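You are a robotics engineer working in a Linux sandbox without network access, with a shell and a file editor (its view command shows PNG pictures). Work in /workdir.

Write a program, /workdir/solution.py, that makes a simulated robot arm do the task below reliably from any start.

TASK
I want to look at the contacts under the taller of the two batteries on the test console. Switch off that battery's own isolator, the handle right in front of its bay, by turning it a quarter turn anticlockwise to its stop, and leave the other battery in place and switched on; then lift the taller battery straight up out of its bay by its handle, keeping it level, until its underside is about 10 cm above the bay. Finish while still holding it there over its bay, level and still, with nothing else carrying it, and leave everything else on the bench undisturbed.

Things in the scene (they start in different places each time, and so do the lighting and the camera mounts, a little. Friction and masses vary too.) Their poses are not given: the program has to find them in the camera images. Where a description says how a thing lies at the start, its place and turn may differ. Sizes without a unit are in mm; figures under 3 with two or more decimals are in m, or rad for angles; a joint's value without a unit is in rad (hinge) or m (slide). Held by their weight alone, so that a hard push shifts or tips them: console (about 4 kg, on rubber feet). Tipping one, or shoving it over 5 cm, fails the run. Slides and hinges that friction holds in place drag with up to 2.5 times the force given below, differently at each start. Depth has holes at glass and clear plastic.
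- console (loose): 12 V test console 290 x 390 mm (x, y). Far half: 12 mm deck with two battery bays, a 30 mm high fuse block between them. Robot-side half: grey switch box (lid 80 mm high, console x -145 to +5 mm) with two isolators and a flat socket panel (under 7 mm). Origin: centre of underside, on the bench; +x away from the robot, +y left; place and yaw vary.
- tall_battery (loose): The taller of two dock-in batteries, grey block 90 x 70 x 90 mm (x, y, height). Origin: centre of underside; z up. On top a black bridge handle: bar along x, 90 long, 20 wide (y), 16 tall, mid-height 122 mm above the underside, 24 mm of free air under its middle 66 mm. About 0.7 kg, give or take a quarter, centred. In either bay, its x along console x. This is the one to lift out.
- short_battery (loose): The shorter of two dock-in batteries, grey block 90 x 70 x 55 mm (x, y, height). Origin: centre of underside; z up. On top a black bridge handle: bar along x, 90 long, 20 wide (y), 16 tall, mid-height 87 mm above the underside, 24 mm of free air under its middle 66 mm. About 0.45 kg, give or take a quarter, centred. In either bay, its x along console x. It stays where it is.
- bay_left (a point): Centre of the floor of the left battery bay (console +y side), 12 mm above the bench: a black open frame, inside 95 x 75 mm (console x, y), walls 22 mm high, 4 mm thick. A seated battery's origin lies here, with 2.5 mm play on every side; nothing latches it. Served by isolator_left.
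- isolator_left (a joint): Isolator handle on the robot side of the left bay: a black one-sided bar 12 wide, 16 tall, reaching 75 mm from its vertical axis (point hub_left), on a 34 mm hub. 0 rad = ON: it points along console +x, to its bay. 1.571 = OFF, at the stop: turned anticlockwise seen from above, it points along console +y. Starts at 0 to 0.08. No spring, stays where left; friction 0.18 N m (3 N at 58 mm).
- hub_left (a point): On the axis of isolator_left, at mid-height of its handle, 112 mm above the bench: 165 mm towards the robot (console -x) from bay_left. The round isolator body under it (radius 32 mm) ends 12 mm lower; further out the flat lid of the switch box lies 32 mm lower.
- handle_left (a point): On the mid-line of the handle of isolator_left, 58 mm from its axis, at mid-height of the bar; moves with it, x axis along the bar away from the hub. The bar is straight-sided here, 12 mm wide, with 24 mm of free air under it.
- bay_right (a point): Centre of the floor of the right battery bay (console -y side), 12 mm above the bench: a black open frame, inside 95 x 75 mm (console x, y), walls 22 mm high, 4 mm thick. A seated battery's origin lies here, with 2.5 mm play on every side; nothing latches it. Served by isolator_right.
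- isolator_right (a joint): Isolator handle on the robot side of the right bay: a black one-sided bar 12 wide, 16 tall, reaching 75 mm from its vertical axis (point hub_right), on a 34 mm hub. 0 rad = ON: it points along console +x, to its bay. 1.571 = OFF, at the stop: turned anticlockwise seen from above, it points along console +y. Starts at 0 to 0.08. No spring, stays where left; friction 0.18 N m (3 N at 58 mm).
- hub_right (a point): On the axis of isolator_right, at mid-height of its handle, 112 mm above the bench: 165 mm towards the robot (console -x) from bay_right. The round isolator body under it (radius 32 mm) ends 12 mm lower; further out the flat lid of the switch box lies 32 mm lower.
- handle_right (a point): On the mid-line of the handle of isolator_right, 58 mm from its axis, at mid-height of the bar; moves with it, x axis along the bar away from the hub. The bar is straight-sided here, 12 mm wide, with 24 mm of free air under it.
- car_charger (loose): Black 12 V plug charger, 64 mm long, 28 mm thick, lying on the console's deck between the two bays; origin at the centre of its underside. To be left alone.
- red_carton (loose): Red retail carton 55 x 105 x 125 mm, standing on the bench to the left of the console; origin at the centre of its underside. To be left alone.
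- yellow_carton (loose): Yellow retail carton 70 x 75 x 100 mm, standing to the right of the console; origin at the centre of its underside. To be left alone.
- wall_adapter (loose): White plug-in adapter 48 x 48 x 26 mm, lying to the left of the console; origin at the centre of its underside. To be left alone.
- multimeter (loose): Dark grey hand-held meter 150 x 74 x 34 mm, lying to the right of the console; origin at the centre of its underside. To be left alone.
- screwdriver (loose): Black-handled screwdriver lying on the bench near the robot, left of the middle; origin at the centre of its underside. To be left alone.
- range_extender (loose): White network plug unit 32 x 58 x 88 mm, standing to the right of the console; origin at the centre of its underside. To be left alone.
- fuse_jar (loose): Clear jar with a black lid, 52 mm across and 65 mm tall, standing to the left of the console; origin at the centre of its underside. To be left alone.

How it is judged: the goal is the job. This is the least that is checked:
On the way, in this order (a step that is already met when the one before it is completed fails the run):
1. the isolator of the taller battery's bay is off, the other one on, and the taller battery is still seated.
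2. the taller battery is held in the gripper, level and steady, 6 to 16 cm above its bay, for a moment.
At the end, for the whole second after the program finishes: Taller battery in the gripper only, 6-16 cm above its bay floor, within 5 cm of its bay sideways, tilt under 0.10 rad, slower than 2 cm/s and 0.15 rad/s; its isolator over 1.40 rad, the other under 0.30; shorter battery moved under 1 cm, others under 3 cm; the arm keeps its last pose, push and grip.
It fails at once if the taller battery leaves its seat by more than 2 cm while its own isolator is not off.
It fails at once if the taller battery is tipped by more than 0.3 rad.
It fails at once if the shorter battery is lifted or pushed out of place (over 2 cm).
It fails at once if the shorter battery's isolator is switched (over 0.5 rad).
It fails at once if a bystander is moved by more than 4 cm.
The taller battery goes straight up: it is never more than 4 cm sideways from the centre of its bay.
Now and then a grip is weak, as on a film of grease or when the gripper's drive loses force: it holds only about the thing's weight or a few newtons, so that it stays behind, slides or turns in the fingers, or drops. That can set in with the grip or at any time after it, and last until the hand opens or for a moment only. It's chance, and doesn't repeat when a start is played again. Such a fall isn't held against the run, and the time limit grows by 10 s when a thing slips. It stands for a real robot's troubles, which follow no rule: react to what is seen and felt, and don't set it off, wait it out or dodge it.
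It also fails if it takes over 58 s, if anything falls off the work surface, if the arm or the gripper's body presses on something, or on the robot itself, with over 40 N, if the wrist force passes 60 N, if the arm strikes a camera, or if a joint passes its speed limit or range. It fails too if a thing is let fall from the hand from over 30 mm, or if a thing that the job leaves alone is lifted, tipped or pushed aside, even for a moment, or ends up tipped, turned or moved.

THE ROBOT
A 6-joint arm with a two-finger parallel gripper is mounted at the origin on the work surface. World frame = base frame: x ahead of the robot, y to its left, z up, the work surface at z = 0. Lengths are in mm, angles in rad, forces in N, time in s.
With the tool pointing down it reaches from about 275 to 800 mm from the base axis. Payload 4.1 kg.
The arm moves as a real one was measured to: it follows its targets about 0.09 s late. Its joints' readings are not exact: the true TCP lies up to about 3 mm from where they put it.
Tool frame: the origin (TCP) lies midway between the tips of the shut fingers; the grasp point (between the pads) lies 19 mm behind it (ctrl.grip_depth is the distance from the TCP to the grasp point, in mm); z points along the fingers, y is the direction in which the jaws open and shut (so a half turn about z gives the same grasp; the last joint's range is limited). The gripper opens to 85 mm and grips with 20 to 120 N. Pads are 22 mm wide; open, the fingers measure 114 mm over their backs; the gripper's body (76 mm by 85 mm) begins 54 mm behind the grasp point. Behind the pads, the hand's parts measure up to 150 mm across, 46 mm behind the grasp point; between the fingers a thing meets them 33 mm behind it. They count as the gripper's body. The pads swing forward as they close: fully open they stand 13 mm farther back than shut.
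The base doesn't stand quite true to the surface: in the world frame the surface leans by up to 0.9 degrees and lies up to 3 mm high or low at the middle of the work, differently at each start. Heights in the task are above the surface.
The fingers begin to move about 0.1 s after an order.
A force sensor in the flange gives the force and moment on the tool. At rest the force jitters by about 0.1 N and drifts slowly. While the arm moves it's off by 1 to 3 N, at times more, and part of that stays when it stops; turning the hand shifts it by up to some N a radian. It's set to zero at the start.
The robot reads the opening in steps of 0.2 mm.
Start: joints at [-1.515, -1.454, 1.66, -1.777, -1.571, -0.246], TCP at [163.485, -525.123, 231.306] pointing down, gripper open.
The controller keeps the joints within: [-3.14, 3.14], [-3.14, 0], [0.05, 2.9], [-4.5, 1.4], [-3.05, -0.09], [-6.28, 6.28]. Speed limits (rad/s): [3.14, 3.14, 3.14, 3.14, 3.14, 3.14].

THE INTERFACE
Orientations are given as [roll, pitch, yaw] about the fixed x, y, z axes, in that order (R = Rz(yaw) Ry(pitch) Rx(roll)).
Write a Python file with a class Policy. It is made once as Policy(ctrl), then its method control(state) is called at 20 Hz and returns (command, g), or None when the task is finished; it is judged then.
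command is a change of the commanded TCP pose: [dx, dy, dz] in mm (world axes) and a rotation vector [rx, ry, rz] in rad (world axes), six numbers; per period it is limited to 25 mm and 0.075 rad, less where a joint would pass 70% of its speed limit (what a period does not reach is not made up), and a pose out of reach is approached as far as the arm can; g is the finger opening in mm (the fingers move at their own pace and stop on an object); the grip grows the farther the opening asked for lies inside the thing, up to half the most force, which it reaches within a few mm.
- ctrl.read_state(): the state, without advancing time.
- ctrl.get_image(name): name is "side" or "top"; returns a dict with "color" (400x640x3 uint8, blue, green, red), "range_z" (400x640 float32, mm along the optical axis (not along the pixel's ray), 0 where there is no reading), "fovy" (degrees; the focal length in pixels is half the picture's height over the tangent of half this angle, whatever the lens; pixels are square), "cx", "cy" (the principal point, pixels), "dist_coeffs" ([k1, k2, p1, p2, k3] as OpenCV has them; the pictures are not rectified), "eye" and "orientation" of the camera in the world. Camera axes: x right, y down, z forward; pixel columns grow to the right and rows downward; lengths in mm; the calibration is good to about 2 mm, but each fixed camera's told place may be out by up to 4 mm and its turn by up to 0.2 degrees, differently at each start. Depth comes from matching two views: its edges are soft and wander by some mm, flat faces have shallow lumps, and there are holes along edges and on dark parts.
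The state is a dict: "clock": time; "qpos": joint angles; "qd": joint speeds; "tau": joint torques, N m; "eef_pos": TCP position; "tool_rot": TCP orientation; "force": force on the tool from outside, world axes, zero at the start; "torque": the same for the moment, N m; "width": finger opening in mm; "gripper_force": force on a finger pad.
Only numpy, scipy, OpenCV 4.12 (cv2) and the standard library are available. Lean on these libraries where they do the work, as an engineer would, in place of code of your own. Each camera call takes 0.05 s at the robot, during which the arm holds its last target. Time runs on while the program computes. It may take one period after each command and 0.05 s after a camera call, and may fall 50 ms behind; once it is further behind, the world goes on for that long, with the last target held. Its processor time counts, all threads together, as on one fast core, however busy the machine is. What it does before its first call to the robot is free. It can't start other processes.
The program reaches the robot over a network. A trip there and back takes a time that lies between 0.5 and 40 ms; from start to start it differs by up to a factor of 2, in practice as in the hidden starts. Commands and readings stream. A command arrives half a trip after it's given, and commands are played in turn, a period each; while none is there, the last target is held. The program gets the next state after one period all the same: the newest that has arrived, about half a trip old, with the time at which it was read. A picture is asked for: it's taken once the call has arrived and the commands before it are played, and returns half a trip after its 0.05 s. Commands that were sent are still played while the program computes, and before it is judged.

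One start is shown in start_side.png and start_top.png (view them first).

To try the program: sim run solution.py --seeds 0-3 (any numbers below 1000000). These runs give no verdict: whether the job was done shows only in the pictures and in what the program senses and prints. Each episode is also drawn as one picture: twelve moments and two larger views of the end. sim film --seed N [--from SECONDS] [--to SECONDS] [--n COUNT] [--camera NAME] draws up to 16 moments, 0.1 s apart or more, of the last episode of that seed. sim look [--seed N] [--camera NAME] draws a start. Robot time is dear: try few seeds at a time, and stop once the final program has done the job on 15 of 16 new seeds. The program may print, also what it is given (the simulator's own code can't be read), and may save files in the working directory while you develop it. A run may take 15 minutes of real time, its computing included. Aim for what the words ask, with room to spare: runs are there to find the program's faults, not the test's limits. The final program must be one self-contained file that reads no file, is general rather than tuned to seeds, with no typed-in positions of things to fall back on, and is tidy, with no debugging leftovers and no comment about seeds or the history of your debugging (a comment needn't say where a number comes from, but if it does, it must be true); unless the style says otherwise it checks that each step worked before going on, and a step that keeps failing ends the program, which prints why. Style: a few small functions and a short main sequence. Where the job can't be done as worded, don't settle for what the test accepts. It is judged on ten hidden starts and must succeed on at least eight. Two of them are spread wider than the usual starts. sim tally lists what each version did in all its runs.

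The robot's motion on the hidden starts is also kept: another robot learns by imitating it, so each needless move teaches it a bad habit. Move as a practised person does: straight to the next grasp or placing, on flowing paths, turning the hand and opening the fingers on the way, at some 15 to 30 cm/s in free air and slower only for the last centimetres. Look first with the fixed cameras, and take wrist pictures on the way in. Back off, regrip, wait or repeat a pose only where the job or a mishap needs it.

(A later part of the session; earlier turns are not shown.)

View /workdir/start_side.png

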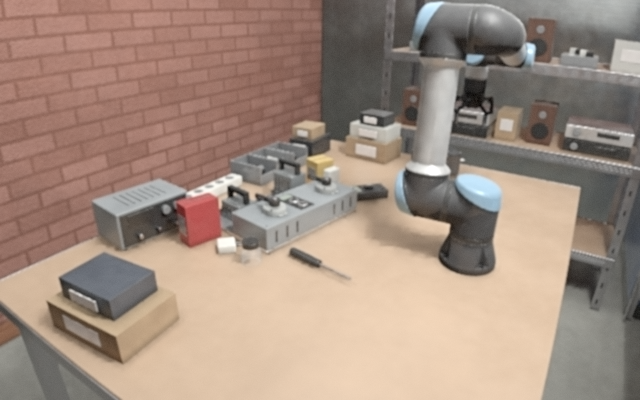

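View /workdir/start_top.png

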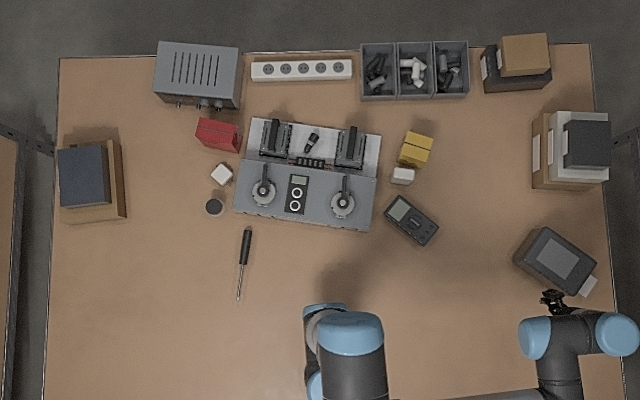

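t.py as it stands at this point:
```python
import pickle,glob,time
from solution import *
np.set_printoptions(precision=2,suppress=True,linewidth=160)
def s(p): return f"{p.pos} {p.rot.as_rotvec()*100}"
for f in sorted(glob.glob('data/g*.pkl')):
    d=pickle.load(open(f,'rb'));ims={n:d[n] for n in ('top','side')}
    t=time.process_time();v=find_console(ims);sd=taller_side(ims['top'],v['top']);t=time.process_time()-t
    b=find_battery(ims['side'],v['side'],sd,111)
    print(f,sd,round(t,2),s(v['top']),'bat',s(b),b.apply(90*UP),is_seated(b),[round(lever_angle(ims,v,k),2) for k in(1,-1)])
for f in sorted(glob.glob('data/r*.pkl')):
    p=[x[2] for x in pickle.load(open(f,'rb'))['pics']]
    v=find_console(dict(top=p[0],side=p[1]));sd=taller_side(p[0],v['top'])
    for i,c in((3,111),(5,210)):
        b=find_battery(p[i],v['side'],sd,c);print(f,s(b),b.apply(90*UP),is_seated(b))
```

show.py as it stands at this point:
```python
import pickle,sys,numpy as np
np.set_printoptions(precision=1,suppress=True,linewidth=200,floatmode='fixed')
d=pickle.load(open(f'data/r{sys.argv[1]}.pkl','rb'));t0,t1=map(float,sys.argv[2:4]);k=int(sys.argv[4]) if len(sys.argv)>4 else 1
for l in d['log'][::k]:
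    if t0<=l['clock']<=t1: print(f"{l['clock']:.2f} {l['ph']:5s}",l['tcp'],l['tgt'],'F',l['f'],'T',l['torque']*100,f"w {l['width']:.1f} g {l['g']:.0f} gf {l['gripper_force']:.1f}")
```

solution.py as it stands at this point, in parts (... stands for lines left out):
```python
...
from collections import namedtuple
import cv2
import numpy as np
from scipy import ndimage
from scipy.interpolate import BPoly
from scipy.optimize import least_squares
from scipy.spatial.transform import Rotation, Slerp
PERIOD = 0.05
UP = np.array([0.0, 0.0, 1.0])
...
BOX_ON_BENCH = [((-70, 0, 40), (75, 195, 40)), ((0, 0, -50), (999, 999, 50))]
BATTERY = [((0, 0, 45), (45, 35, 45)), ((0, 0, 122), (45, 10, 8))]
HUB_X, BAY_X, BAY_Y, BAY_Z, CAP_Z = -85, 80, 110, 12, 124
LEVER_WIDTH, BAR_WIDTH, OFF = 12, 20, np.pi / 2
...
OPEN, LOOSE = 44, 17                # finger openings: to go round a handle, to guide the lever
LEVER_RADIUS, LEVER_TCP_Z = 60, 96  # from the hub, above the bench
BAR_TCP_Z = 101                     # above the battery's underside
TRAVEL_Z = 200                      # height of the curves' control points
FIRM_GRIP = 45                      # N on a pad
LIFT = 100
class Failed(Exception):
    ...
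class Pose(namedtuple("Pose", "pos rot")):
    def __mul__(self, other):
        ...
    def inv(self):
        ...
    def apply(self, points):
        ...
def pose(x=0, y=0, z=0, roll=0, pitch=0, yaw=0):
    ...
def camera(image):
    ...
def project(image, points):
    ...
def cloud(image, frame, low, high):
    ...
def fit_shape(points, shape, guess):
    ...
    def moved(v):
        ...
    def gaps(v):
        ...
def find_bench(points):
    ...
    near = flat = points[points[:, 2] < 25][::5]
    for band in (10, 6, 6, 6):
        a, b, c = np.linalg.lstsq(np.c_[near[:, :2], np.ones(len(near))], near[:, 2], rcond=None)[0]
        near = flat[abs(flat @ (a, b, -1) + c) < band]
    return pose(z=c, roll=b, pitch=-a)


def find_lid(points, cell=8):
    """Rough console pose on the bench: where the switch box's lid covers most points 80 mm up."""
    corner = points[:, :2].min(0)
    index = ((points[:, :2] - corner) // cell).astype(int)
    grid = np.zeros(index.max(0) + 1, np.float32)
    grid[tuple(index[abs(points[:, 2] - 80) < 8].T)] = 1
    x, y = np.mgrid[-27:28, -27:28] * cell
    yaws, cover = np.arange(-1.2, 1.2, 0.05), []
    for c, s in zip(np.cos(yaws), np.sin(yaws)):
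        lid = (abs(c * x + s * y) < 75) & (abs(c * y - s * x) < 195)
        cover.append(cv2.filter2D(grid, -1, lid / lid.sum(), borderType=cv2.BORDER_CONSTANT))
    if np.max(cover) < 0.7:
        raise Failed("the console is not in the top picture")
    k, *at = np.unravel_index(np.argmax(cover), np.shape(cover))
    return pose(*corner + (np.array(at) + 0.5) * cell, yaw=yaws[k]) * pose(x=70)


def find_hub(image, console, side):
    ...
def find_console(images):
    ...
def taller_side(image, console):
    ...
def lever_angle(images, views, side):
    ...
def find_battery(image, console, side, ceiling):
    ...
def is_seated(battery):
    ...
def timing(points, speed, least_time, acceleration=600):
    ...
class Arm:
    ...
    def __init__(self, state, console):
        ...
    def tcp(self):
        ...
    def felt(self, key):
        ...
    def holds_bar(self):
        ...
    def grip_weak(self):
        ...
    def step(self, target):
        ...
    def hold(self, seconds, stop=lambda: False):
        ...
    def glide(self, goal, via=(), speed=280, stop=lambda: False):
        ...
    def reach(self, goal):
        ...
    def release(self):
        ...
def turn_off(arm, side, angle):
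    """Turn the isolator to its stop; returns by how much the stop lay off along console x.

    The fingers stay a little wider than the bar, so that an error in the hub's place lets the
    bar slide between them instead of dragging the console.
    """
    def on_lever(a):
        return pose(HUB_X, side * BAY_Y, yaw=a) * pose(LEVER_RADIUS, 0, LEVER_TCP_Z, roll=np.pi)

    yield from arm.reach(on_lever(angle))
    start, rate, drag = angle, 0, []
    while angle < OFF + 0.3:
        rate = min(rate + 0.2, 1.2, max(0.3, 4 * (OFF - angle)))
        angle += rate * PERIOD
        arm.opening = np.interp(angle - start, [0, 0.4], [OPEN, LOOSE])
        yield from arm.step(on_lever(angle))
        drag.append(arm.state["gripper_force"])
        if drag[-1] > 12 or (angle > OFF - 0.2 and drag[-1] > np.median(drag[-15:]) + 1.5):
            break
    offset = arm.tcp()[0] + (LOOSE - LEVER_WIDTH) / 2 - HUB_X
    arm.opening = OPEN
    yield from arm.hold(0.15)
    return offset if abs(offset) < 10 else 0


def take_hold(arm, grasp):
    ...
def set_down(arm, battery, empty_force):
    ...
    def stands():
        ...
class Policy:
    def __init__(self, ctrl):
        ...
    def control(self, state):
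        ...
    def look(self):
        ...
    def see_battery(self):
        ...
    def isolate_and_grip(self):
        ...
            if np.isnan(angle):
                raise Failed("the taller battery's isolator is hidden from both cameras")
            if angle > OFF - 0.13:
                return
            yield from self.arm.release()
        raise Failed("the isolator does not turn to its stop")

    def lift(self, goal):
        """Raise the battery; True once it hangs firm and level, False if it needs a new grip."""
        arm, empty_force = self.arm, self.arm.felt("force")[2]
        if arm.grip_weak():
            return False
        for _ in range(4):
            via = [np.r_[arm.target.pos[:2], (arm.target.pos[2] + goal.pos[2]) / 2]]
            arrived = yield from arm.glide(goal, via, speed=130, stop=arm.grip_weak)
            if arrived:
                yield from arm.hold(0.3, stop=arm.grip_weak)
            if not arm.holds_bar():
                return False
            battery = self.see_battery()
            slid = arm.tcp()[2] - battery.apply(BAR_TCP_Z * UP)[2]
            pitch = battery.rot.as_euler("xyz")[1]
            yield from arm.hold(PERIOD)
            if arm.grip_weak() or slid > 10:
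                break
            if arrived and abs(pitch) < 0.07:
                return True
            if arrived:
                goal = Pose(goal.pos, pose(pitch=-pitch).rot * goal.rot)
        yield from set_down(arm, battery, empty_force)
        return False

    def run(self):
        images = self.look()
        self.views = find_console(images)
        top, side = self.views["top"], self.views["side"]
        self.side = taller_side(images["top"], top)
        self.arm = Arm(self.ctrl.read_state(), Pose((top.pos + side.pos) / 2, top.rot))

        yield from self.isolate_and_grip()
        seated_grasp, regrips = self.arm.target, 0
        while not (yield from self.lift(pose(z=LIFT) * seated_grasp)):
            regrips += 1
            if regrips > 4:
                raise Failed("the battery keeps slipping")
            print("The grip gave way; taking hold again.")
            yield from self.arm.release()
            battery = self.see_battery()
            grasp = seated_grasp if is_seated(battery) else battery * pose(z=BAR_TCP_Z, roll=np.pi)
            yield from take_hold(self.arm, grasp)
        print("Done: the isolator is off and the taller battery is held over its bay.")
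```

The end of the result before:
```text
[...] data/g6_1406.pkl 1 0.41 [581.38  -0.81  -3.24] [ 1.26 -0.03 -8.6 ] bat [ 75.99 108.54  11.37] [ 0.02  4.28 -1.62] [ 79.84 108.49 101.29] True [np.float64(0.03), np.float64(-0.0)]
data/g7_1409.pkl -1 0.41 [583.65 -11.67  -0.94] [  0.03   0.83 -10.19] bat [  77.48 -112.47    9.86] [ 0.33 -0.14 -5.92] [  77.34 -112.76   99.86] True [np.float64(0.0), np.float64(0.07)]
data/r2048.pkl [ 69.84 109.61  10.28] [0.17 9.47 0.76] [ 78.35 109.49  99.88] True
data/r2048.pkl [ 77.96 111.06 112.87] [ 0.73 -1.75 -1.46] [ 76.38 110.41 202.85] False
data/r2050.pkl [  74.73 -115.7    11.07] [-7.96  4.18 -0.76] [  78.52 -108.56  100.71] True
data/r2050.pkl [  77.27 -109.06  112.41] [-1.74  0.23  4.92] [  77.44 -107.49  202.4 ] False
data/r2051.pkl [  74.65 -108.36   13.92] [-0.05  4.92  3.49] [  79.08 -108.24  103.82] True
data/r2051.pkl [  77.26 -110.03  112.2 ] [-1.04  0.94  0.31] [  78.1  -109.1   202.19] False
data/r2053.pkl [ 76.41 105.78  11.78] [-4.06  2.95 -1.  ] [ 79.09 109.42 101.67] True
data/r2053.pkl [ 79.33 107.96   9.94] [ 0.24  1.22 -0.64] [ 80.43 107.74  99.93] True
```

```bash
cd /workdir; python3 - <<'E'
s=open('solution.py').read()
s=s.replace('(LOOSE - LEVER_WIDTH) / 2','(arm.state["width"] - LEVER_WIDTH) / 2')
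s=s.replace("def find_lid(points, cell=8)","def find_lid(points, cell=10)").replace("np.mgrid[-27:28, -27:28]","np.mgrid[-21:22, -21:22]")
s=s.replace("""        lid = (abs(c * x + s * y) < 75) & (abs(c * y - s * x) < 195)
""","""        lid = np.float32((abs(c * x + s * y) < 75) & (abs(c * y - s * x) < 195))
""")
open('solution.py','w').write(s)
E
OMP_NUM_THREADS=1 OPENBLAS_NUM_THREADS=1 python3 t.py | head -8 | cut -c1-80; cat solution.py logtail.py > dev.py; sim run dev.py --seeds 4-7
```

```text
data/g0_872.pkl 1 0.31 [580.66  38.44   2.41] [  0.18  -1.3  -14.95] bat [ 79.7 
data/g1_874.pkl -1 0.25 [582.57 -44.25  -0.63] [ 1.13 -0.3   4.39] bat [  73.1  
data/g2_870.pkl 1 0.25 [ 588.95 -141.61    2.35] [  0.65   0.22 -17.09] bat [ 75
data/g3_875.pkl -1 0.23 [ 591.56 -104.63   -2.21] [ 0.08  1.27 -8.74] bat [  75.
data/g4_1403.pkl -1 0.25 [540.93 -33.56  -1.41] [ -0.31   0.84 -17.02] bat [  79
data/g5_1412.pkl 1 0.25 [557.52 107.2    7.38] [ 1.16 -0.82 -4.45] bat [ 81.48 1
data/g6_1406.pkl 1 0.23 [581.38  -0.81  -3.24] [ 1.26 -0.03 -8.6 ] bat [ 76.03 1
data/g7_1409.pkl -1 0.24 [583.64 -11.67  -0.94] [  0.03   0.83 -10.21] bat [  77
seed 4: ran (10.58 s, 0.2 s of it while the program computed)
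  peaks (forces smoothed over 0.04 s; joint_speed as a share of its limit): {'wrist_N': 18.06, 'joint_speed': 0.43}
  printed:
    find_console [540.93 -33.56  -1.41] [-0.    0.01 -0.17] [ 2.97 -1.33  3.07]
    taller_side -1
    lever_angle 1.532
    lever_angle 0.04
    find_battery [  78.15 -106.62  108.28] [ 0.07 -0.01 -0.04]
    Done: the isolator is off and the taller battery is held over its bay.
    /workdir/data/r5266.pkl end [  81.24 -110.15  212.09] w 19.040000000000003 gf 58.8 Fz -8.3
seed 5: ran (11.58 s, 0.16 s of it while the program computed)
  peaks (forces smoothed over 0.04 s; joint_speed as a share of its limit): {'wrist_N': 16.49, 'joint_speed': 0.39}
  printed:
    find_console [581.38  -0.81  -3.24] [ 0.01 -0.   -0.09] [3.75 1.01 4.57]
    taller_side 1
    lever_angle 1.575
    lever_angle 0.019
    find_battery [ 78.08 107.26 109.65] [ 0.01  0.07 -0.05]
    Done: the isolator is off and the taller battery is held over its bay.
    /workdir/data/r5262.pkl end [ 78.86 110.26 212.26] w 18.87 gf 58.7 Fz -7.1
seed 6: ran (10.82 s, 0.29 s of it while the program computed)
  peaks (forces smoothed over 0.04 s; joint_speed as a share of its limit): {'wrist_N': 16.6, 'joint_speed': 0.43}
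  printed:
    find_console [583.64 -11.67  -0.94] [ 0.    0.01 -0.1 ] [-1.61  7.02  8.3 ]
    taller_side -1
    lever_angle 1.557
    lever_angle 0.013
    find_battery [  76.14 -113.73  112.7 ] [ 0.04 -0.02 -0.07]
    Done: the isolator is off and the taller battery is held over its bay.
    /workdir/data/r5264.pkl end [  81.17 -112.57  212.22] w 18.87 gf 58.7 Fz -7.3
seed 7: ran (11.99 s, 0.26 s of it while the program computed)
  peaks (forces smoothed over 0.04 s; joint_speed as a share of its limit): {'wrist_N': 12.26, 'joint_speed': 0.37}
  printed:
    find_console [557.52 107.2    7.38] [ 0.01 -0.01 -0.04] [ 3.86  3.92 -2.32]
    taller_side 1
    lever_angle 1.587
    lever_angle 0.051
    find_battery [ 79.29 109.01 109.68] [ 0.01  0.01 -0.01]
    Done: the isolator is off and the taller battery is held over its bay.
    /workdir/data/r5268.pkl end [ 79.11 110.32 212.33] w 18.87 gf 58.7 Fz -5.9
seed 4 drawn, picture: /workdir/pics/film_16_4.png
seed 5 drawn, picture: /workdir/pics/film_16_5.png
seed 6 drawn, picture: /workdir/pics/film_16_6.png
seed 7 drawn, picture: /workdir/pics/film_16_7.png
4 run
```

```bash
cd /workdir; python3 show.py 5262 5.6 13; python3 show.py 5264 7.2 13; python3 show.py 5266 7.2 13 2
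```

View /workdir/pics/film_16_5.png

```text
5.62 turn_off [-85.1 170.6  96.6] [-88.4 169.9  96.0] F [8.2 2.1 1.4] T [ 136.6 -194.1   19.8] w 17.0 g 17 gf 3.1
5.67 turn_off [-86.0 170.6  96.6] [-89.3 169.8  96.0] F [8.3 2.0 1.3] T [ 140.2 -195.0   18.8] w 17.0 g 17 gf 3.1
5.72 turn_off [-86.9 170.6  96.6] [-90.2 169.8  96.0] F [8.7 1.9 2.1] T [ 112.5 -186.1   17.0] w 17.0 g 17 gf 3.1
5.78 turn_off [-87.8 170.6  96.6] [-91.1 169.7  96.0] F [8.5 2.8 2.2] T [ 138.1 -198.0   16.1] w 17.0 g 17 gf 3.5
5.83 turn_off/hold [-88.4 170.5  96.8] [-91.1 169.7  96.0] F [15.4  2.7  0.7] T [ 130.9 -373.9    7.6] w 17.0 g 44 gf 6.9
5.88 turn_off/hold [-88.9 170.3  96.9] [-91.1 169.7  96.0] F [16.9  0.7 -1.1] T [  72.5 -413.3    2.9] w 17.0 g 44 gf 7.8
5.92 turn_off/hold [-89.5 170.1  96.9] [-91.1 169.7  96.0] F [16.8 -0.0 -1.1] T [  48.9 -405.6    1.4] w 17.0 g 44 gf 7.7
5.97 take_hold/reach/glide [-90.1 169.9  96.6] [-91.1 169.7  97.1] F [ 2.3 -4.2  0.6] T [-28.7 -14.4  18.1] w 20.6 g 44 gf 0.0
6.03 take_hold/reach/glide [-91.0 169.7  96.1] [-91.1 169.7  98.2] F [ 1.3 -3.8 -0.2] T [-26.7  -5.4  16.5] w 27.9 g 44 gf 0.0
6.08 take_hold/reach/glide [-91.2 169.7  96.4] [-91.1 169.7 100.4] F [ 2.1 -4.4 -0.1] T [-27.7  -9.6  19.0] w 35.4 g 44 gf 0.0
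6.12 take_hold/reach/glide [-91.2 169.7  97.3] [-91.1 169.7 103.6] F [ 1.8 -4.1 -0.3] T [-26.7  -9.7  18.4] w 42.7 g 44 gf 0.0
6.17 take_hold/reach/glide [-91.2 169.6  98.7] [-91.1 169.7 107.9] F [ 1.6 -4.8 -0.6] T [-30.0  -8.8  17.0] w 44.0 g 44 gf 0.0
6.22 take_hold/reach/glide [-91.2 169.6 101.0] [-91.0 169.7 113.1] F [ 1.2 -4.6 -0.7] T [-28.0  -5.5  18.2] w 44.0 g 44 gf 0.0
6.28 take_hold/reach/glide [-91.2 169.6 104.3] [-90.9 169.6 119.3] F [ 1.1 -4.1 -1.4] T [-28.3 -10.5  18.3] w 44.0 g 44 gf 0.0
6.33 take_hold/reach/glide [-91.2 169.6 108.6] [-90.6 169.5 126.4] F [ 0.3 -4.3 -0.3] T [-29.5  -4.3  18.5] w 44.0 g 44 gf 0.0
6.38 take_hold/reach/glide [-91.1 169.6 113.9] [-90.1 169.3 134.5] F [ 1.1 -4.4 -0.6] T [-30.7  -3.8  20.1] w 44.0 g 44 gf 0.0
6.42 take_hold/reach/glide [-90.9 169.6 120.2] [-89.0 168.9 143.4] F [ 1.3 -3.9 -1.5] T [-22.0  -5.4  14.1] w 44.0 g 44 gf 0.0
6.47 take_hold/reach/glide [-90.6 169.5 127.4] [-86.8 168.2 153.2] F [ 1.6 -4.9 -1.0] T [-28.6  -5.6  20.0] w 44.0 g 44 gf 0.0
6.53 take_hold/reach/glide [-89.8 169.2 135.5] [-82.8 166.8 163.2] F [ 1.1 -4.8 -1.6] T [-27.2  -0.9  18.2] w 44.0 g 44 gf 0.0
6.58 take_hold/reach/glide [-88.4 168.8 144.5] [-76.6 164.6 172.1] F [ 0.7 -4.9 -0.9] T [-26.7   3.1  19.4] w 44.0 g 44 gf 0.0
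6.62 take_hold/reach/glide [-85.8 167.9 154.1] [-68.5 161.8 179.2] F [ 0.6 -3.5 -0.3] T [-25.1   9.3  18.7] w 44.0 g 44 gf 0.0
6.67 take_hold/reach/glide [-81.3 166.4 163.8] [-59.2 158.5 184.4] F [ 0.2 -4.0  1.0] T [-23.3  12.1  18.7] w 44.0 g 44 gf 0.0
6.72 take_hold/reach/glide [-74.9 164.3 172.4] [-49.2 155.0 188.1] F [-1.1 -5.2  1.9] T [-28.2  14.5  19.5] w 44.0 g 44 gf 0.0
6.78 take_hold/reach/glide [-66.9 161.5 179.3] [-39.0 151.4 190.6] F [-1.6 -4.6  0.2] T [-25.8   8.4  18.3] w 44.0 g 44 gf 0.0
6.83 take_hold/reach/glide [-57.7 158.3 184.5] [-28.6 147.8 192.4] F [-0.8 -4.2 -0.4] T [-24.5   5.1  16.1] w 44.0 g 44 gf 0.0
6.88 take_hold/reach/glide [-48.0 154.8 188.3] [-18.1 144.1 193.5] F [ 0.2 -2.7 -0.3] T [-25.3   2.2  16.1] w 44.0 g 44 gf 0.0
6.92 take_hold/reach/glide [-37.8 151.2 190.8] [ -7.6 140.4 194.0] F [-0.8 -3.8 -0.4] T [-25.9   5.1  15.2] w 44.0 g 44 gf 0.0
6.97 take_hold/reach/glide [-27.5 147.6 192.5] [  2.9 136.7 194.0] F [-0.9 -3.8 -0.6] T [-27.1   6.6  18.4] w 44.0 g 44 gf 0.0
7.03 take_hold/reach/glide [-17.0 143.9 193.5] [ 13.4 133.1 193.5] F [ 0.4 -3.8 -0.1] T [-24.5   5.5  16.8] w 44.0 g 44 gf 0.0
7.08 take_hold/reach/glide [ -6.6 140.2 194.0] [ 23.9 129.4 192.3] F [-1.4 -4.1  0.3] T [-23.9   7.8  16.1] w 44.0 g 44 gf 0.0
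7.12 take_hold/reach/glide [  3.9 136.5 193.9] [ 34.2 125.7 190.5] F [-1.2 -4.4  0.9] T [-23.1   4.3  15.3] w 44.0 g 44 gf 0.0
7.17 take_hold/reach/glide [ 14.4 132.8 193.4] [ 44.4 122.2 187.8] F [-2.2 -3.1  1.0] T [-23.0   7.4  14.8] w 44.0 g 44 gf 0.0
7.22 take_hold/reach/glide [ 24.9 129.1 192.1] [ 54.2 118.7 183.8] F [-0.7 -3.5  0.7] T [-20.0   5.3  11.4] w 44.0 g 44 gf 0.0
7.28 take_hold/reach/glide [ 35.2 125.5 190.2] [ 62.7 115.8 178.3] F [-0.9 -4.5  1.6] T [-23.3   6.1  16.0] w 44.0 g 44 gf 0.0
7.33 take_hold/reach/glide [ 45.4 122.0 187.3] [ 69.2 113.5 171.6] F [-0.6 -3.2  1.7] T [-20.2   4.5  12.6] w 44.0 g 44 gf 0.0
7.38 take_hold/reach/glide [ 54.8 118.6 183.1] [ 73.5 112.0 164.2] F [ 1.0 -3.5  0.5] T [-25.8  -7.9   9.8] w 44.0 g 44 gf 0.0
7.42 take_hold/reach/glide [ 62.9 115.7 177.4] [ 76.0 111.1 157.0] F [-0.1 -3.9  1.6] T [-21.2  -5.2  10.6] w 44.0 g 44 gf 0.0
7.47 take_hold/reach/glide [ 69.0 113.5 170.7] [ 77.4 110.6 150.3] F [ 0.8 -2.9  0.5] T [-18.2  -4.6   8.6] w 44.0 g 44 gf 0.0
7.53 take_hold/reach/glide [ 73.2 112.0 163.5] [ 78.2 110.3 144.3] F [-0.7 -3.5  0.7] T [-21.4  -1.9  11.2] w 44.0 g 44 gf 0.0
7.58 take_hold/reach/glide [ 75.7 111.1 156.3] [ 78.7 110.2 138.9] F [-0.5 -3.1 -0.6] T [-19.3  -1.4   9.6] w 44.0 g 44 gf 0.0
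7.62 take_hold/reach/glide [ 77.2 110.5 149.7] [ 78.9 110.1 134.1] F [-0.6 -3.2 -0.5] T [-20.3   3.1  10.3] w 44.0 g 44 gf 0.0
7.67 take_hold/reach/glide [ 78.1 110.3 143.9] [ 79.0 110.0 129.9] F [-1.1 -2.8 -0.2] T [-16.5   9.3  10.3] w 44.0 g 44 gf 0.0
7.72 take_hold/reach/glide [ 78.5 110.1 138.5] [ 79.1 110.0 126.1] F [-0.7 -2.7 -0.7] T [-15.9   6.4  10.5] w 44.0 g 44 gf 0.0
7.78 take_hold/reach/glide [ 78.8 110.1 133.8] [ 79.1 110.0 122.7] F [-0.9 -1.8  0.1] T [-12.1   8.2   8.9] w 44.0 g 44 gf 0.0
7.83 take_hold/reach/glide [ 78.9 110.0 129.6] [ 79.1 110.0 119.8] F [-0.9 -2.4 -0.8] T [-16.5   5.2   9.3] w 44.0 g 44 gf 0.0
7.88 take_hold/reach/glide [ 79.0 110.0 125.8] [ 79.1 110.0 117.1] F [-0.8 -2.8  0.0] T [-14.5   7.8   9.7] w 44.0 g 44 gf 0.0
7.92 take_hold/reach/glide [ 79.0 110.0 122.5] [ 79.1 110.0 115.0] F [-1.0 -2.5 -0.0] T [-13.9   9.3  10.0] w 44.0 g 44 gf 0.0
7.97 take_hold/reach/glide [ 79.1 110.0 119.6] [ 79.1 110.0 114.0] F [-0.4 -1.8  0.1] T [-14.6   6.8   6.0] w 44.0 g 44 gf 0.0
8.03 take_hold/reach/glide [ 79.1 110.0 117.0] [ 79.1 110.0 113.0] F [-0.2 -1.6  0.2] T [-11.5   6.5   8.2] w 44.0 g 44 gf 0.0
8.07 take_hold [ 79.1 110.0 115.2] [ 79.1 110.0 113.0] F [-0.7 -2.1  0.4] T [-12.6   8.0   9.6] w 44.0 g 39 gf 0.0
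8.12 take_hold [ 79.1 110.0 113.9] [ 79.1 110.0 113.0] F [-1.1 -1.9 -0.1] T [-10.3   9.7   8.6] w 44.0 g 36 gf 0.0
8.18 take_hold [ 79.0 110.0 113.2] [ 79.1 110.0 113.0] F [-1.2 -2.2  0.4] T [-10.5   9.3   8.0] w 44.0 g 34 gf 0.0
8.22 take_hold [ 79.1 110.0 113.0] [ 79.1 110.0 113.0] F [-1.0 -2.1  0.3] T [-12.2   8.4  10.3] w 40.5 g 32 gf 0.0
8.28 take_hold [ 79.1 110.0 113.0] [ 79.1 110.0 113.0] F [-1.2 -1.9  0.5] T [-11.2   9.5   7.9] w 36.9 g 29 gf 0.0
8.32 take_hold [ 79.1 110.0 113.0] [ 79.1 110.0 113.0] F [-1.3 -2.0  0.8] T [-10.5   8.8   9.6] w 34.3 g 26 gf 0.0
8.38 take_hold [ 79.1 110.0 113.0] [ 79.1 110.0 113.0] F [-1.1 -2.3  0.2] T [-11.5   7.7   7.9] w 31.8 g 24 gf 0.0
8.43 take_hold [ 79.1 110.0 113.0] [ 79.1 110.0 113.0] F [-0.9 -2.0  0.1] T [-12.4   8.7   7.8] w 29.4 g 22 gf 0.0
8.47 take_hold [ 79.1 110.0 113.0] [ 79.1 110.0 113.0] F [-1.1 -1.9  0.8] T [-10.9   8.7   6.4] w 26.9 g 19 gf 0.0
8.53 take_hold [ 79.1 110.0 113.0] [ 79.1 110.0 113.0] F [-0.9 -2.1  0.5] T [-10.4   9.0   8.6] w 24.3 g 16 gf 0.0
8.57 take_hold [ 79.1 110.0 113.0] [ 79.1 110.0 113.0] F [-0.9 -2.1  0.6] T [-10.5   7.6   8.5] w 21.9 g 14 gf 0.0
8.62 take_hold/glide [ 79.2 110.0 113.0] [ 79.1 110.3 113.0] F [-1.0 -1.9  1.1] T [-11.3  10.9   9.3] w 19.6 g 0 gf 21.1
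8.68 lift/glide [ 79.2 110.0 113.2] [ 79.1 110.3 113.8] F [-1.6 -1.9  2.7] T [-4.3 26.5  7.8] w 18.9 g 0 gf 58.4
8.85 lift/glide [ 79.2 110.1 113.2] [ 79.1 110.3 115.9] F [-1.7 -3.8  2.2] T [-42.0  29.9  12.5] w 18.9 g 0 gf 58.4
8.90 lift/glide [ 79.1 110.1 113.3] [ 79.1 110.3 119.6] F [-0.3 -2.7 -3.6] T [-22.4 -10.4   8.1] w 18.9 g 0 gf 58.6
8.95 lift/glide [ 78.7 110.2 113.9] [ 79.1 110.3 124.7] F [-1.7 -1.9 -6.9] T [-13.0  11.0   9.2] w 18.9 g 0 gf 58.6
9.00 lift/glide [ 78.6 110.2 115.9] [ 79.1 110.3 131.0] F [-1.2 -2.4 -7.4] T [-14.0   7.8   9.2] w 18.9 g 0 gf 58.6
9.05 lift/glide [ 78.6 110.2 119.6] [ 79.1 110.3 137.4] F [-1.1 -2.0 -7.0] T [-11.2   5.1   9.7] w 18.9 g 0 gf 58.6
9.10 lift/glide [ 78.6 110.2 124.7] [ 79.1 110.3 143.8] F [-1.9 -2.4 -6.8] T [-12.5   6.1   9.0] w 18.9 g 0 gf 58.7
9.15 lift/glide [ 78.7 110.2 130.8] [ 79.1 110.3 150.2] F [-0.8 -2.1 -5.3] T [-10.5   4.0   7.3] w 18.9 g 0 gf 58.7
9.20 lift/glide [ 78.8 110.2 137.2] [ 79.1 110.3 156.6] F [-0.4 -2.5 -6.4] T [-15.4   2.1   4.9] w 18.9 g 0 gf 58.7
9.25 lift/glide [ 78.8 110.2 143.6] [ 79.1 110.3 163.0] F [-0.9 -2.3 -5.7] T [-13.2   4.8   8.0] w 18.9 g 0 gf 58.7
9.30 lift/glide [ 78.8 110.3 150.0] [ 79.1 110.3 169.5] F [-1.0 -2.6 -5.9] T [-14.4   4.6   8.6] w 18.9 g 0 gf 58.7
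9.35 lift/glide [ 78.8 110.3 156.5] [ 79.1 110.3 175.9] F [-0.1 -1.9 -5.7] T [-14.4   4.5   7.9] w 18.9 g 0 gf 58.7
9.40 lift/glide [ 78.8 110.3 162.9] [ 79.1 110.3 182.3] F [-0.4 -1.9 -7.1] T [-16.5   1.8   5.7] w 18.9 g 0 gf 58.7
9.45 lift/glide [ 78.9 110.2 169.3] [ 79.1 110.3 188.6] F [-1.1 -2.3 -6.7] T [-16.1   2.6   8.0] w 18.9 g 0 gf 58.7
9.50 lift/glide [ 78.9 110.3 175.7] [ 79.1 110.3 194.3] F [-0.8 -3.1 -6.7] T [-18.2   3.3   6.6] w 18.9 g 0 gf 58.7
9.55 lift/glide [ 78.9 110.3 182.1] [ 79.1 110.3 199.1] F [-1.1 -2.3 -6.7] T [-17.5   8.3   9.8] w 18.9 g 0 gf 58.7
9.60 lift/glide [ 78.9 110.3 188.3] [ 79.1 110.3 203.3] F [-0.7 -2.9 -5.1] T [-14.5   5.6   8.5] w 18.9 g 0 gf 58.7
9.65 lift/glide [ 78.9 110.2 193.8] [ 79.1 110.3 207.0] F [-0.1 -2.2 -5.2] T [-11.8   2.2   5.2] w 18.9 g 0 gf 58.7
9.70 lift/glide [ 78.9 110.3 198.7] [ 79.1 110.3 210.1] F [-0.5 -2.0 -5.7] T [-14.9   2.8   6.8] w 18.9 g 0 gf 58.7
9.75 lift/glide [ 78.9 110.3 202.9] [ 79.1 110.3 212.2] F [-0.6 -2.7 -6.0] T [-15.3   4.2   8.3] w 18.9 g 0 gf 58.7
9.80 lift/glide [ 78.9 110.3 206.5] [ 79.1 110.3 213.0] F [-0.6 -2.4 -6.0] T [-14.6   2.3   6.8] w 18.9 g 0 gf 58.7
9.85 lift/hold [ 78.9 110.3 209.4] [ 79.1 110.3 213.0] F [-1.0 -2.4 -5.2] T [-14.5   7.5   7.7] w 18.9 g 0 gf 58.7
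9.90 lift/hold [ 79.0 110.3 211.3] [ 79.1 110.3 213.0] F [-1.2 -2.0 -5.4] T [-14.9   5.3   8.2] w 18.9 g 0 gf 58.7
9.95 lift/hold [ 79.0 110.3 212.2] [ 79.1 110.3 213.0] F [-0.5 -2.6 -6.1] T [-18.3   2.7   7.6] w 18.9 g 0 gf 58.7
10.00 lift/hold [ 78.9 110.3 212.4] [ 79.1 110.3 213.0] F [-0.7 -2.4 -6.6] T [-19.8   2.0   6.4] w 18.9 g 0 gf 58.7
10.05 lift/hold [ 78.9 110.3 212.3] [ 79.1 110.3 213.0] F [-0.5 -2.4 -6.6] T [-18.0   1.9   6.6] w 18.9 g 0 gf 58.7
10.10 lift/hold [ 78.9 110.2 212.3] [ 79.1 110.3 213.0] F [-0.6 -2.3 -6.8] T [-17.7   2.3   6.7] w 18.9 g 0 gf 58.7
10.15 lift/hold [ 78.9 110.3 212.3] [ 79.1 110.3 213.0] F [-0.4 -2.7 -6.7] T [-20.1   1.4   7.5] w 18.9 g 0 gf 58.7
10.27       [ 78.9 110.3 212.3] [ 79.1 110.3 213.0] F [-0.6 -2.3 -7.1] T [-18.8   0.7   8.2] w 18.9 g 0 gf 58.7
7.22 take_hold [  81.4 -110.0  115.3] [  81.4 -110.0  113.0] F [-3.9 -1.4  0.3] T [-5.2 12.2 -6.9] w 44.0 g 39 gf 0.0
7.27 take_hold [  81.4 -110.0  114.0] [  81.4 -110.0  113.0] F [-3.7 -0.7  0.6] T [-3.2 10.7 -7.9] w 44.0 g 36 gf 0.0
7.32 take_hold [  81.3 -110.0  113.2] [  81.4 -110.0  113.0] F [-4.1 -0.5  0.7] T [-3.8 10.0 -8.1] w 44.0 g 34 gf 0.0
7.37 take_hold [  81.4 -110.0  112.9] [  81.4 -110.0  113.0] F [-3.8 -1.0  0.7] T [-3.7 12.6 -8.2] w 40.5 g 32 gf 0.0
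7.42 take_hold [  81.4 -110.0  112.9] [  81.4 -110.0  113.0] F [-3.6 -0.8  0.8] T [-5.1 11.4 -7.7] w 36.9 g 29 gf 0.0
7.47 take_hold [  81.4 -110.0  113.0] [  81.4 -110.0  113.0] F [-3.5 -1.1  0.9] T [-3.4 10.8 -9.7] w 34.3 g 26 gf 0.0
7.52 take_hold [  81.4 -110.0  113.0] [  81.4 -110.0  113.0] F [-3.5 -1.0  0.9] T [-3.2 12.7 -8.9] w 31.8 g 24 gf 0.0
7.57 take_hold [  81.4 -110.0  113.0] [  81.4 -110.0  113.0] F [-3.8 -1.2  0.6] T [-2.4 10.6 -8.9] w 29.4 g 22 gf 0.0
7.62 take_hold [  81.4 -110.0  113.0] [  81.4 -110.0  113.0] F [-3.8 -1.1  1.0] T [-2.7 11.6 -6.2] w 26.9 g 19 gf 0.0
7.67 take_hold/glide [  81.5 -110.1  113.0] [  81.4 -110.6  113.0] F [-3.6 -3.2  0.6] T [-51.1  18.2  -7.2] w 24.3 g 0 gf 0.8
7.72 take_hold/glide [  81.5 -110.2  113.1] [  81.4 -112.1  113.0] F [-3.6 -1.7  0.6] T [-26.4  13.1  -8.1] w 21.9 g 0 gf 0.6
7.77 take_hold/glide [  81.5 -110.4  113.1] [  81.4 -112.7  113.0] F [-3.3 -0.4  1.5] T [ 2.4 -0.1 -5.3] w 19.6 g 0 gf 20.8
7.82 lift/glide [  81.5 -110.9  113.2] [  81.4 -112.7  113.8] F [-3.3  2.1  2.7] T [ 74.5   0.5 -10.7] w 18.9 g 0 gf 58.4
8.09 lift/glide [  81.5 -112.4  113.2] [  81.4 -112.7  115.9] F [-3.6  1.3  1.9] T [ 49.1   1.3 -12.3] w 18.9 g 0 gf 58.4
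8.14 lift/glide [  81.4 -112.5  113.3] [  81.4 -112.7  119.6] F [-3.5 -0.8 -3.6] T [  8.5  -7.3 -11.0] w 18.9 g 0 gf 58.6
8.19 lift/glide [  81.1 -112.5  113.8] [  81.4 -112.7  124.7] F [-4.1 -1.1 -7.1] T [-7.9 14.3 -8.6] w 18.9 g 0 gf 58.7
8.24 lift/glide [  80.9 -112.5  115.9] [  81.4 -112.7  131.0] F [-3.5 -0.6 -8.2] T [ 2.2  8.8 -7.4] w 18.9 g 0 gf 58.7
8.29 lift/glide [  80.9 -112.5  119.5] [  81.4 -112.7  137.4] F [-4.1 -0.9 -8.2] T [-0.6  7.0 -9.3] w 18.9 g 0 gf 58.7
8.34 lift/glide [  80.9 -112.5  124.6] [  81.4 -112.7  143.8] F [-4.6 -0.8 -7.2] T [  1.1  10.5 -10.9] w 18.9 g 0 gf 58.7
8.39 lift/glide [  81.0 -112.5  130.7] [  81.4 -112.7  150.2] F [-4.1 -1.2 -7.3] T [-0.8  7.7 -7.3] w 18.9 g 0 gf 58.7
8.44 lift/glide [  81.1 -112.5  137.1] [  81.4 -112.7  156.6] F [-3.9 -0.9 -6.6] T [-2.8 10.4 -8.2] w 18.9 g 0 gf 58.7
8.49 lift/glide [  81.1 -112.5  143.6] [  81.4 -112.7  163.0] F [-3.4 -0.8 -6.6] T [-1.6  7.6 -9.0] w 18.9 g 0 gf 58.7
8.54 lift/glide [  81.1 -112.5  150.0] [  81.4 -112.7  169.5] F [-3.6 -0.8 -6.3] T [ 0.2  7.9 -8.4] w 18.9 g 0 gf 58.7
8.59 lift/glide [  81.1 -112.6  156.4] [  81.4 -112.7  175.9] F [-4.0 -1.2 -6.5] T [-2.3  8.7 -8.4] w 18.9 g 0 gf 58.7
8.64 lift/glide [  81.1 -112.6  162.9] [  81.4 -112.7  182.3] F [-4.0 -0.9 -6.6] T [  2.2   6.7 -10.8] w 18.9 g 0 gf 58.7
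8.69 lift/glide [  81.1 -112.6  169.3] [  81.4 -112.7  188.6] F [-4.2 -1.1 -6.0] T [-0.2  7.2 -9.0] w 18.9 g 0 gf 58.7
8.74 lift/glide [  81.2 -112.6  175.7] [  81.4 -112.7  194.3] F [-3.8 -0.6 -6.1] T [-2.7  9.5 -7.8] w 18.9 g 0 gf 58.7
8.79 lift/glide [  81.2 -112.6  182.1] [  81.4 -112.7  199.1] F [-4.0 -1.0 -6.6] T [-0.3 11.1 -7.8] w 18.9 g 0 gf 58.7
8.84 lift/glide [  81.2 -112.6  188.2] [  81.4 -112.7  203.3] F [-3.7 -1.3 -5.8] T [-0.8  9.1 -7.1] w 18.9 g 0 gf 58.7
8.89 lift/glide [  81.2 -112.6  193.8] [  81.4 -112.7  207.0] F [-4.5 -1.3 -5.9] T [-3.1  8.4 -8.0] w 18.9 g 0 gf 58.7
8.94 lift/glide [  81.3 -112.6  198.7] [  81.4 -112.7  210.1] F [-3.6 -0.9 -6.7] T [-0.2  8.3 -7.4] w 18.9 g 0 gf 58.7
8.99 lift/glide [  81.2 -112.6  202.8] [  81.4 -112.7  212.2] F [-3.4 -0.4 -6.2] T [ 1.4  7.5 -9.5] w 18.9 g 0 gf 58.7
9.04 lift/glide [  81.2 -112.6  206.4] [  81.4 -112.7  213.0] F [-3.3 -0.7 -6.4] T [ 0.9  9.2 -9.7] w 18.9 g 0 gf 58.7
9.09 lift/hold [  81.2 -112.6  209.3] [  81.4 -112.7  213.0] F [-3.3 -1.2 -6.2] T [-2.1  8.7 -6.3] w 18.9 g 0 gf 58.7
9.14 lift/hold [  81.3 -112.6  211.3] [  81.4 -112.7  213.0] F [-3.8 -1.2 -5.7] T [-1.4  7.3 -8.4] w 18.9 g 0 gf 58.7
9.19 lift/hold [  81.3 -112.6  212.1] [  81.4 -112.7  213.0] F [-4.1 -1.5 -6.7] T [-2.3  6.4 -7.0] w 18.9 g 0 gf 58.7
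9.24 lift/hold [  81.2 -112.6  212.3] [  81.4 -112.7  213.0] F [-4.0 -1.6 -7.2] T [-2.9  9.5 -8.1] w 18.9 g 0 gf 58.7
9.29 lift/hold [  81.2 -112.6  212.3] [  81.4 -112.7  213.0] F [-3.8 -2.0 -7.2] T [-1.7  7.3 -5.5] w 18.9 g 0 gf 58.7
9.34 lift/hold [  81.2 -112.6  212.2] [  81.4 -112.7  213.0] F [-3.7 -2.0 -7.5] T [-3.9  8.9 -7.4] w 18.9 g 0 gf 58.7
9.39 lift/hold [  81.2 -112.6  212.2] [  81.4 -112.7  213.0] F [-3.9 -2.0 -7.2] T [-1.1  7.7 -5.6] w 18.9 g 0 gf 58.7
9.51       [  81.2 -112.6  212.2] [  81.4 -112.7  213.0] F [-3.6 -2.0 -7.3] T [-2.7  6.3 -5.2] w 18.9 g 0 gf 58.7
7.26 take_hold [  81.6 -110.0  113.0] [  81.6 -110.0  113.0] F [ 3.7 -0.3  0.7] T [ -2.6 -12.1   2.9] w 34.3 g 26 gf 0.0
7.36 take_hold [  81.6 -110.0  113.0] [  81.6 -110.0  113.0] F [ 3.5 -0.3  0.4] T [ -2.3 -12.6   4.0] w 29.4 g 22 gf 0.0
7.46 take_hold [  81.6 -110.0  113.0] [  81.6 -110.0  113.0] F [ 3.7 -0.2  0.5] T [ -2.6 -12.7   3.1] w 24.3 g 16 gf 0.0
7.56 take_hold/glide [  81.7 -109.9  113.1] [  81.6 -110.3  113.0] F [ 3.5 -3.0  1.6] T [-68.6   5.9  -5.4] w 19.6 g 0 gf 22.6
7.85 lift/glide [  81.6 -110.0  113.1] [  81.6 -110.3  115.9] F [3.4 1.9 1.3] T [ 47.5 -11.7   0.6] w 19.0 g 0 gf 58.4
7.95 lift/glide [  81.1 -110.1  113.7] [  81.6 -110.3  124.7] F [ 3.1  0.8 -9.9] T [ 0.4 -7.8  1.9] w 19.0 g 0 gf 58.7
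8.05 lift/glide [  80.9 -110.0  119.4] [  81.6 -110.3  137.4] F [  3.7  -0.1 -10.0] T [ -2.1 -15.4   3.4] w 19.0 g 0 gf 58.7
8.15 lift/glide [  81.1 -110.0  130.6] [  81.6 -110.3  150.2] F [ 3.5 -0.7 -8.6] T [ -0.7 -13.6   3.3] w 19.0 g 0 gf 58.7
8.25 lift/glide [  81.2 -110.1  143.5] [  81.6 -110.3  163.0] F [ 3.4  0.1 -7.8] T [ -2.8 -12.4   1.0] w 19.0 g 0 gf 58.8
8.35 lift/glide [  81.2 -110.1  156.3] [  81.6 -110.3  175.9] F [ 3.2  0.3 -8.8] T [ -2.2 -12.5   3.3] w 19.0 g 0 gf 58.8
8.45 lift/glide [  81.2 -110.1  169.2] [  81.6 -110.3  188.6] F [ 2.3 -0.4 -9.0] T [ -1.2 -12.7   0.4] w 19.0 g 0 gf 58.8
8.55 lift/glide [  81.2 -110.1  181.9] [  81.6 -110.3  199.1] F [ 3.2 -0.5 -9.0] T [ -2.0 -13.1   2.8] w 19.0 g 0 gf 58.8
8.65 lift/glide [  81.3 -110.2  193.6] [  81.6 -110.3  207.0] F [ 3.6 -0.8 -8.2] T [ -5.0 -14.5   2.2] w 19.0 g 0 gf 58.8
8.75 lift/glide [  81.3 -110.2  202.7] [  81.6 -110.3  212.2] F [ 2.9 -0.6 -8.9] T [ -3.3 -10.8   2.6] w 19.0 g 0 gf 58.8
8.85 lift/hold [  81.3 -110.2  209.2] [  81.6 -110.3  213.0] F [ 2.8 -0.6 -8.1] T [ -4.1 -10.8   2.2] w 19.0 g 0 gf 58.8
8.95 lift/hold [  81.4 -110.2  212.0] [  81.6 -110.3  213.0] F [ 3.4 -0.6 -7.4] T [ -4.9 -13.4   4.6] w 19.0 g 0 gf 58.8
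9.05 lift/hold [  81.3 -110.2  212.1] [  81.6 -110.3  213.0] F [ 2.9 -0.5 -8.3] T [ -2.8 -11.7   3.5] w 19.0 g 0 gf 58.8
9.15 lift/hold [  81.2 -110.1  212.1] [  81.6 -110.3  213.0] F [ 3.5 -0.5 -8.2] T [ -3.5 -10.8   3.5] w 19.0 g 0 gf 58.8
```

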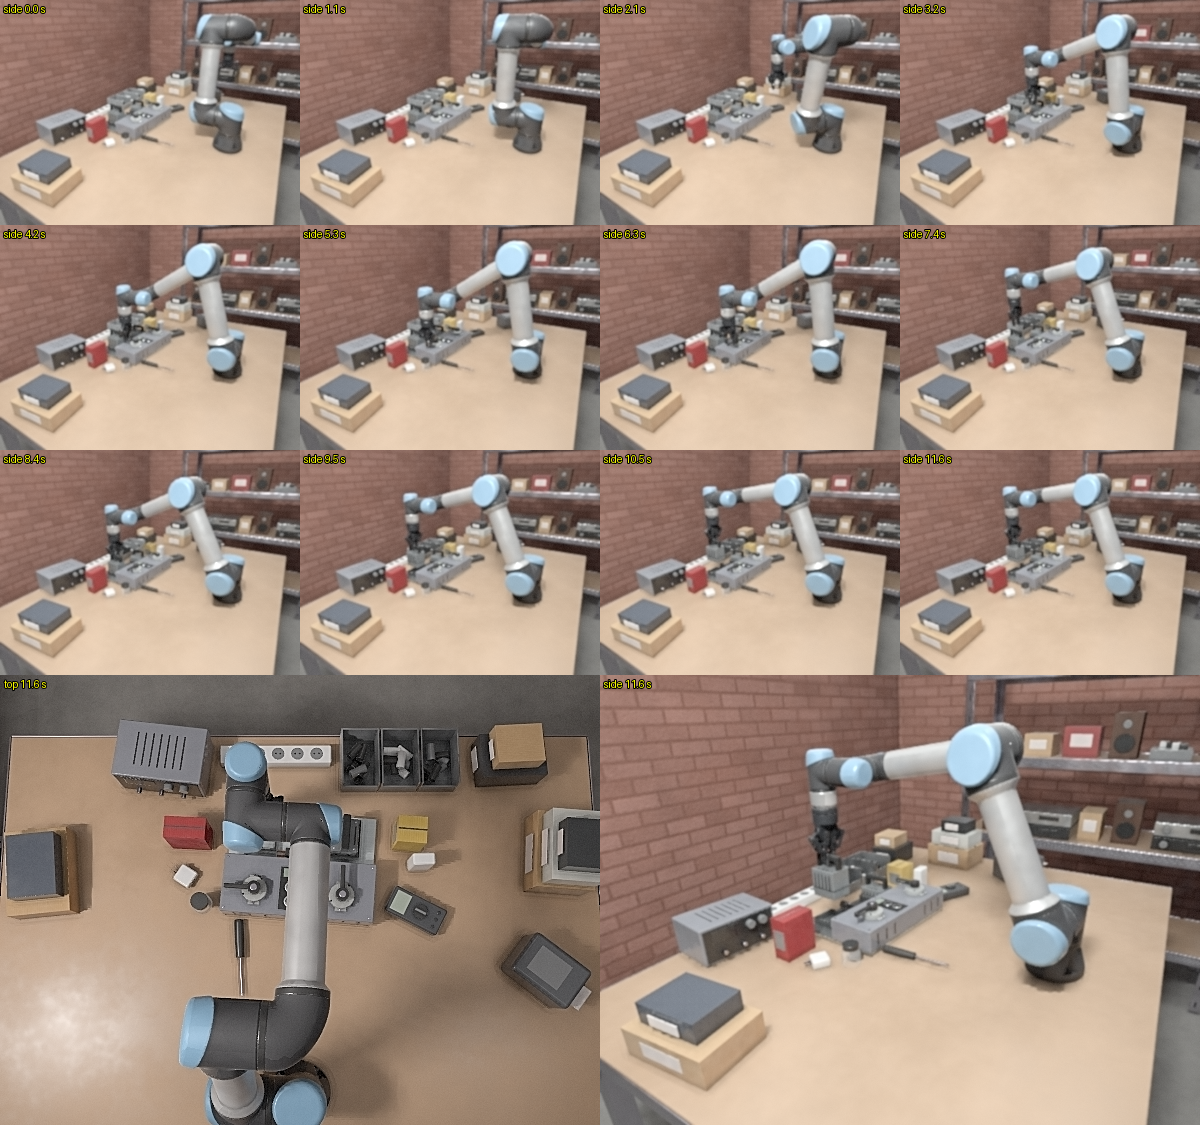

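```bash
cd /workdir; python3 - <<'E'
s=open('solution.py').read()
s=s.replace('''    def lift(self, goal):
        """Raise the battery; True once it hangs firm and level, False if it needs a new grip."""
''','''    def lift(self, goal, seated):
        """Raise the battery; True once it hangs firm and level, False if it needs a new grip.

        A battery taken from its seat is more surely level than the camera can tell, so only one
        picked up askew is levelled by eye.
        """
''')
s=s.replace('''            if arm.grip_weak() or slid > 10:
                break
            if arrived and abs(pitch) < 0.07:
                return True
''','''            if arm.grip_weak() or slid > 10 or (seated and abs(pitch) > 0.13):
                break
            if arrived and (seated or abs(pitch) < 0.04):
                return True
''')
s=s.replace('''        seated_grasp, regrips = self.arm.target, 0
        while not (yield from self.lift(pose(z=LIFT) * seated_grasp)):''','''        seated_grasp, seated, regrips = self.arm.target, True, 0
        while not (yield from self.lift(pose(z=LIFT) * seated_grasp, seated)):''')
s=s.replace('''            grasp = seated_grasp if is_seated(battery) else''','''            seated = is_seated(battery)
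            grasp = seated_grasp if seated else''')
open('solution.py','w').write(s)
E
cat > inj.py <<'E'

_Q=Policy
class Policy(_Q):
    on=None
    def tweak(s,st,r):
        if r is None or s.on==-1: return r
        c,g=r
        if s.on is None and s.phase.startswith('lift') and s.arm.tcp()[2]>Z: s.on=0; print('inject',st['clock'])
        if s.on is not None:
            s.on+=1
            if g>0 or s.on>N:
                s.on=-1
                if DX: c=c-np.array([DX,0,0,0,0,0])
            else:
                if s.on==1 and DX: c=c+np.array([DX,0,0,0,0,0])
                if not DX or s.on>3: g=G
        return c,g
E
mk(){ (cat solution.py logtail.py; echo "Z,N,G,DX=$2"; cat inj.py) > dev$1.py; }
mk A 195,999,30,0; mk B 170,999,19.8,0; mk C 150,2,20.3,0; mk D 140,999,30,7
for p in A:8 B:9 C:10 D:11; do sim run dev${p%:*}.py --seeds ${p#*:}; done
```

```text
seed 8: ran (15.56 s, 0.14 s of it while the program computed)
  peaks (forces smoothed over 0.04 s; joint_speed as a share of its limit): {'wrist_N': 13.02, 'joint_speed': 0.39}
  printed:
    find_console [542.27  40.76   5.95] [-0.    0.01  0.08] [ 0.87  1.23 -0.43]
    taller_side 1
    lever_angle 1.588
    lever_angle 0.129
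    inject 9.4417
    find_battery [ 79.05 108.08 102.26] [-0.05 -0.02  0.05]
    The grip gave way; taking hold again.
    find_battery [ 75.86 109.04  10.18] [-0.04  0.02  0.04]
    find_battery [ 77.82 109.37 109.31] [-0.03 -0.03  0.02]
    Done: the isolator is off and the taller battery is held over its bay.
    /workdir/data/r8319.pkl end [ 82.51 113.93 212.35] w 18.700000000000003 gf 58.7 Fz -6.6
seed 8 drawn, picture: /workdir/pics/film_17_8.png
1 run
seed 9: ran (15.13 s, 0.08 s of it while the program computed)
  peaks (forces smoothed over 0.04 s; joint_speed as a share of its limit): {'wrist_N': 13.73, 'joint_speed': 0.4}
  printed:
    find_console [530.26  13.26   2.18] [-0.01  0.01  0.11] [ 0.63  2.01 -9.82]
    taller_side 1
    lever_angle 1.562
    lever_angle 0.115
    inject 9.4667
    find_battery [ 76.5  109.28 100.45] [-0.   -0.01 -0.02]
    The grip gave way; taking hold again.
    find_battery [ 77.84 113.36  10.81] [ 0.05 -0.02 -0.04]
    find_battery [ 76.15 111.87 112.57] [ 0.04 -0.02 -0.01]
    Done: the isolator is off and the taller battery is held over its bay.
    /workdir/data/r9358.pkl end [ 77.56 107.21 212.34] w 18.87 gf 58.7 Fz -7.1
seed 9 drawn, picture: /workdir/pics/film_18_9.png
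1 run
seed 10: ran (13.55 s, 0.12 s of it while the program computed)
  peaks (forces smoothed over 0.04 s; joint_speed as a share of its limit): {'wrist_N': 16.12, 'joint_speed': 0.43}
  printed:
    find_console [557.96   2.09   3.31] [ 0.01  0.01 -0.14] [12.01 -3.09 -4.  ]
    taller_side -1
    lever_angle 1.531
    lever_angle 0.024
    inject 8.6
    find_battery [  79.98 -114.43   52.64] [ 0.01 -0.03 -0.02]
    The grip gave way; taking hold again.
    find_battery [  79.56 -118.58   11.42] [ 0.01  0.02 -0.  ]
    find_battery [  80.52 -115.67  108.35] [-0.06  0.02 -0.02]
    Done: the isolator is off and the taller battery is held over its bay.
    /workdir/data/r10396.pkl end [  79.66 -110.27  212.25] w 18.87 gf 58.7 Fz -6.9
seed 10 drawn, picture: /workdir/pics/film_19_10.png
1 run
seed 11: ran (15.74 s, 0.12 s of it while the program computed)
  peaks (forces smoothed over 0.04 s; joint_speed as a share of its limit): {'wrist_N': 14.84, 'joint_speed': 0.37}
  printed:
    find_console [515.97 -41.72  -1.06] [-0.   -0.   -0.19] [11.75  1.99  3.04]
    taller_side 1
    lever_angle 1.61
    lever_angle 0.059
    inject 8.925
    find_battery [ 84.19 110.46  51.46] [-0.02  0.01  0.02]
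    The grip gave way; taking hold again.
    find_battery [ 77.59 107.82  12.08] [-0.01  0.03  0.  ]
    find_battery [ 78.64 108.85 111.75] [-0.06  0.    0.  ]
    Done: the isolator is off and the taller battery is held over its bay.
    /workdir/data/r11310.pkl end [ 80.65 110.27 212.11] w 18.87 gf 58.8 Fz -7.3
seed 11 drawn, picture: /workdir/pics/film_20_11.png
1 run
```

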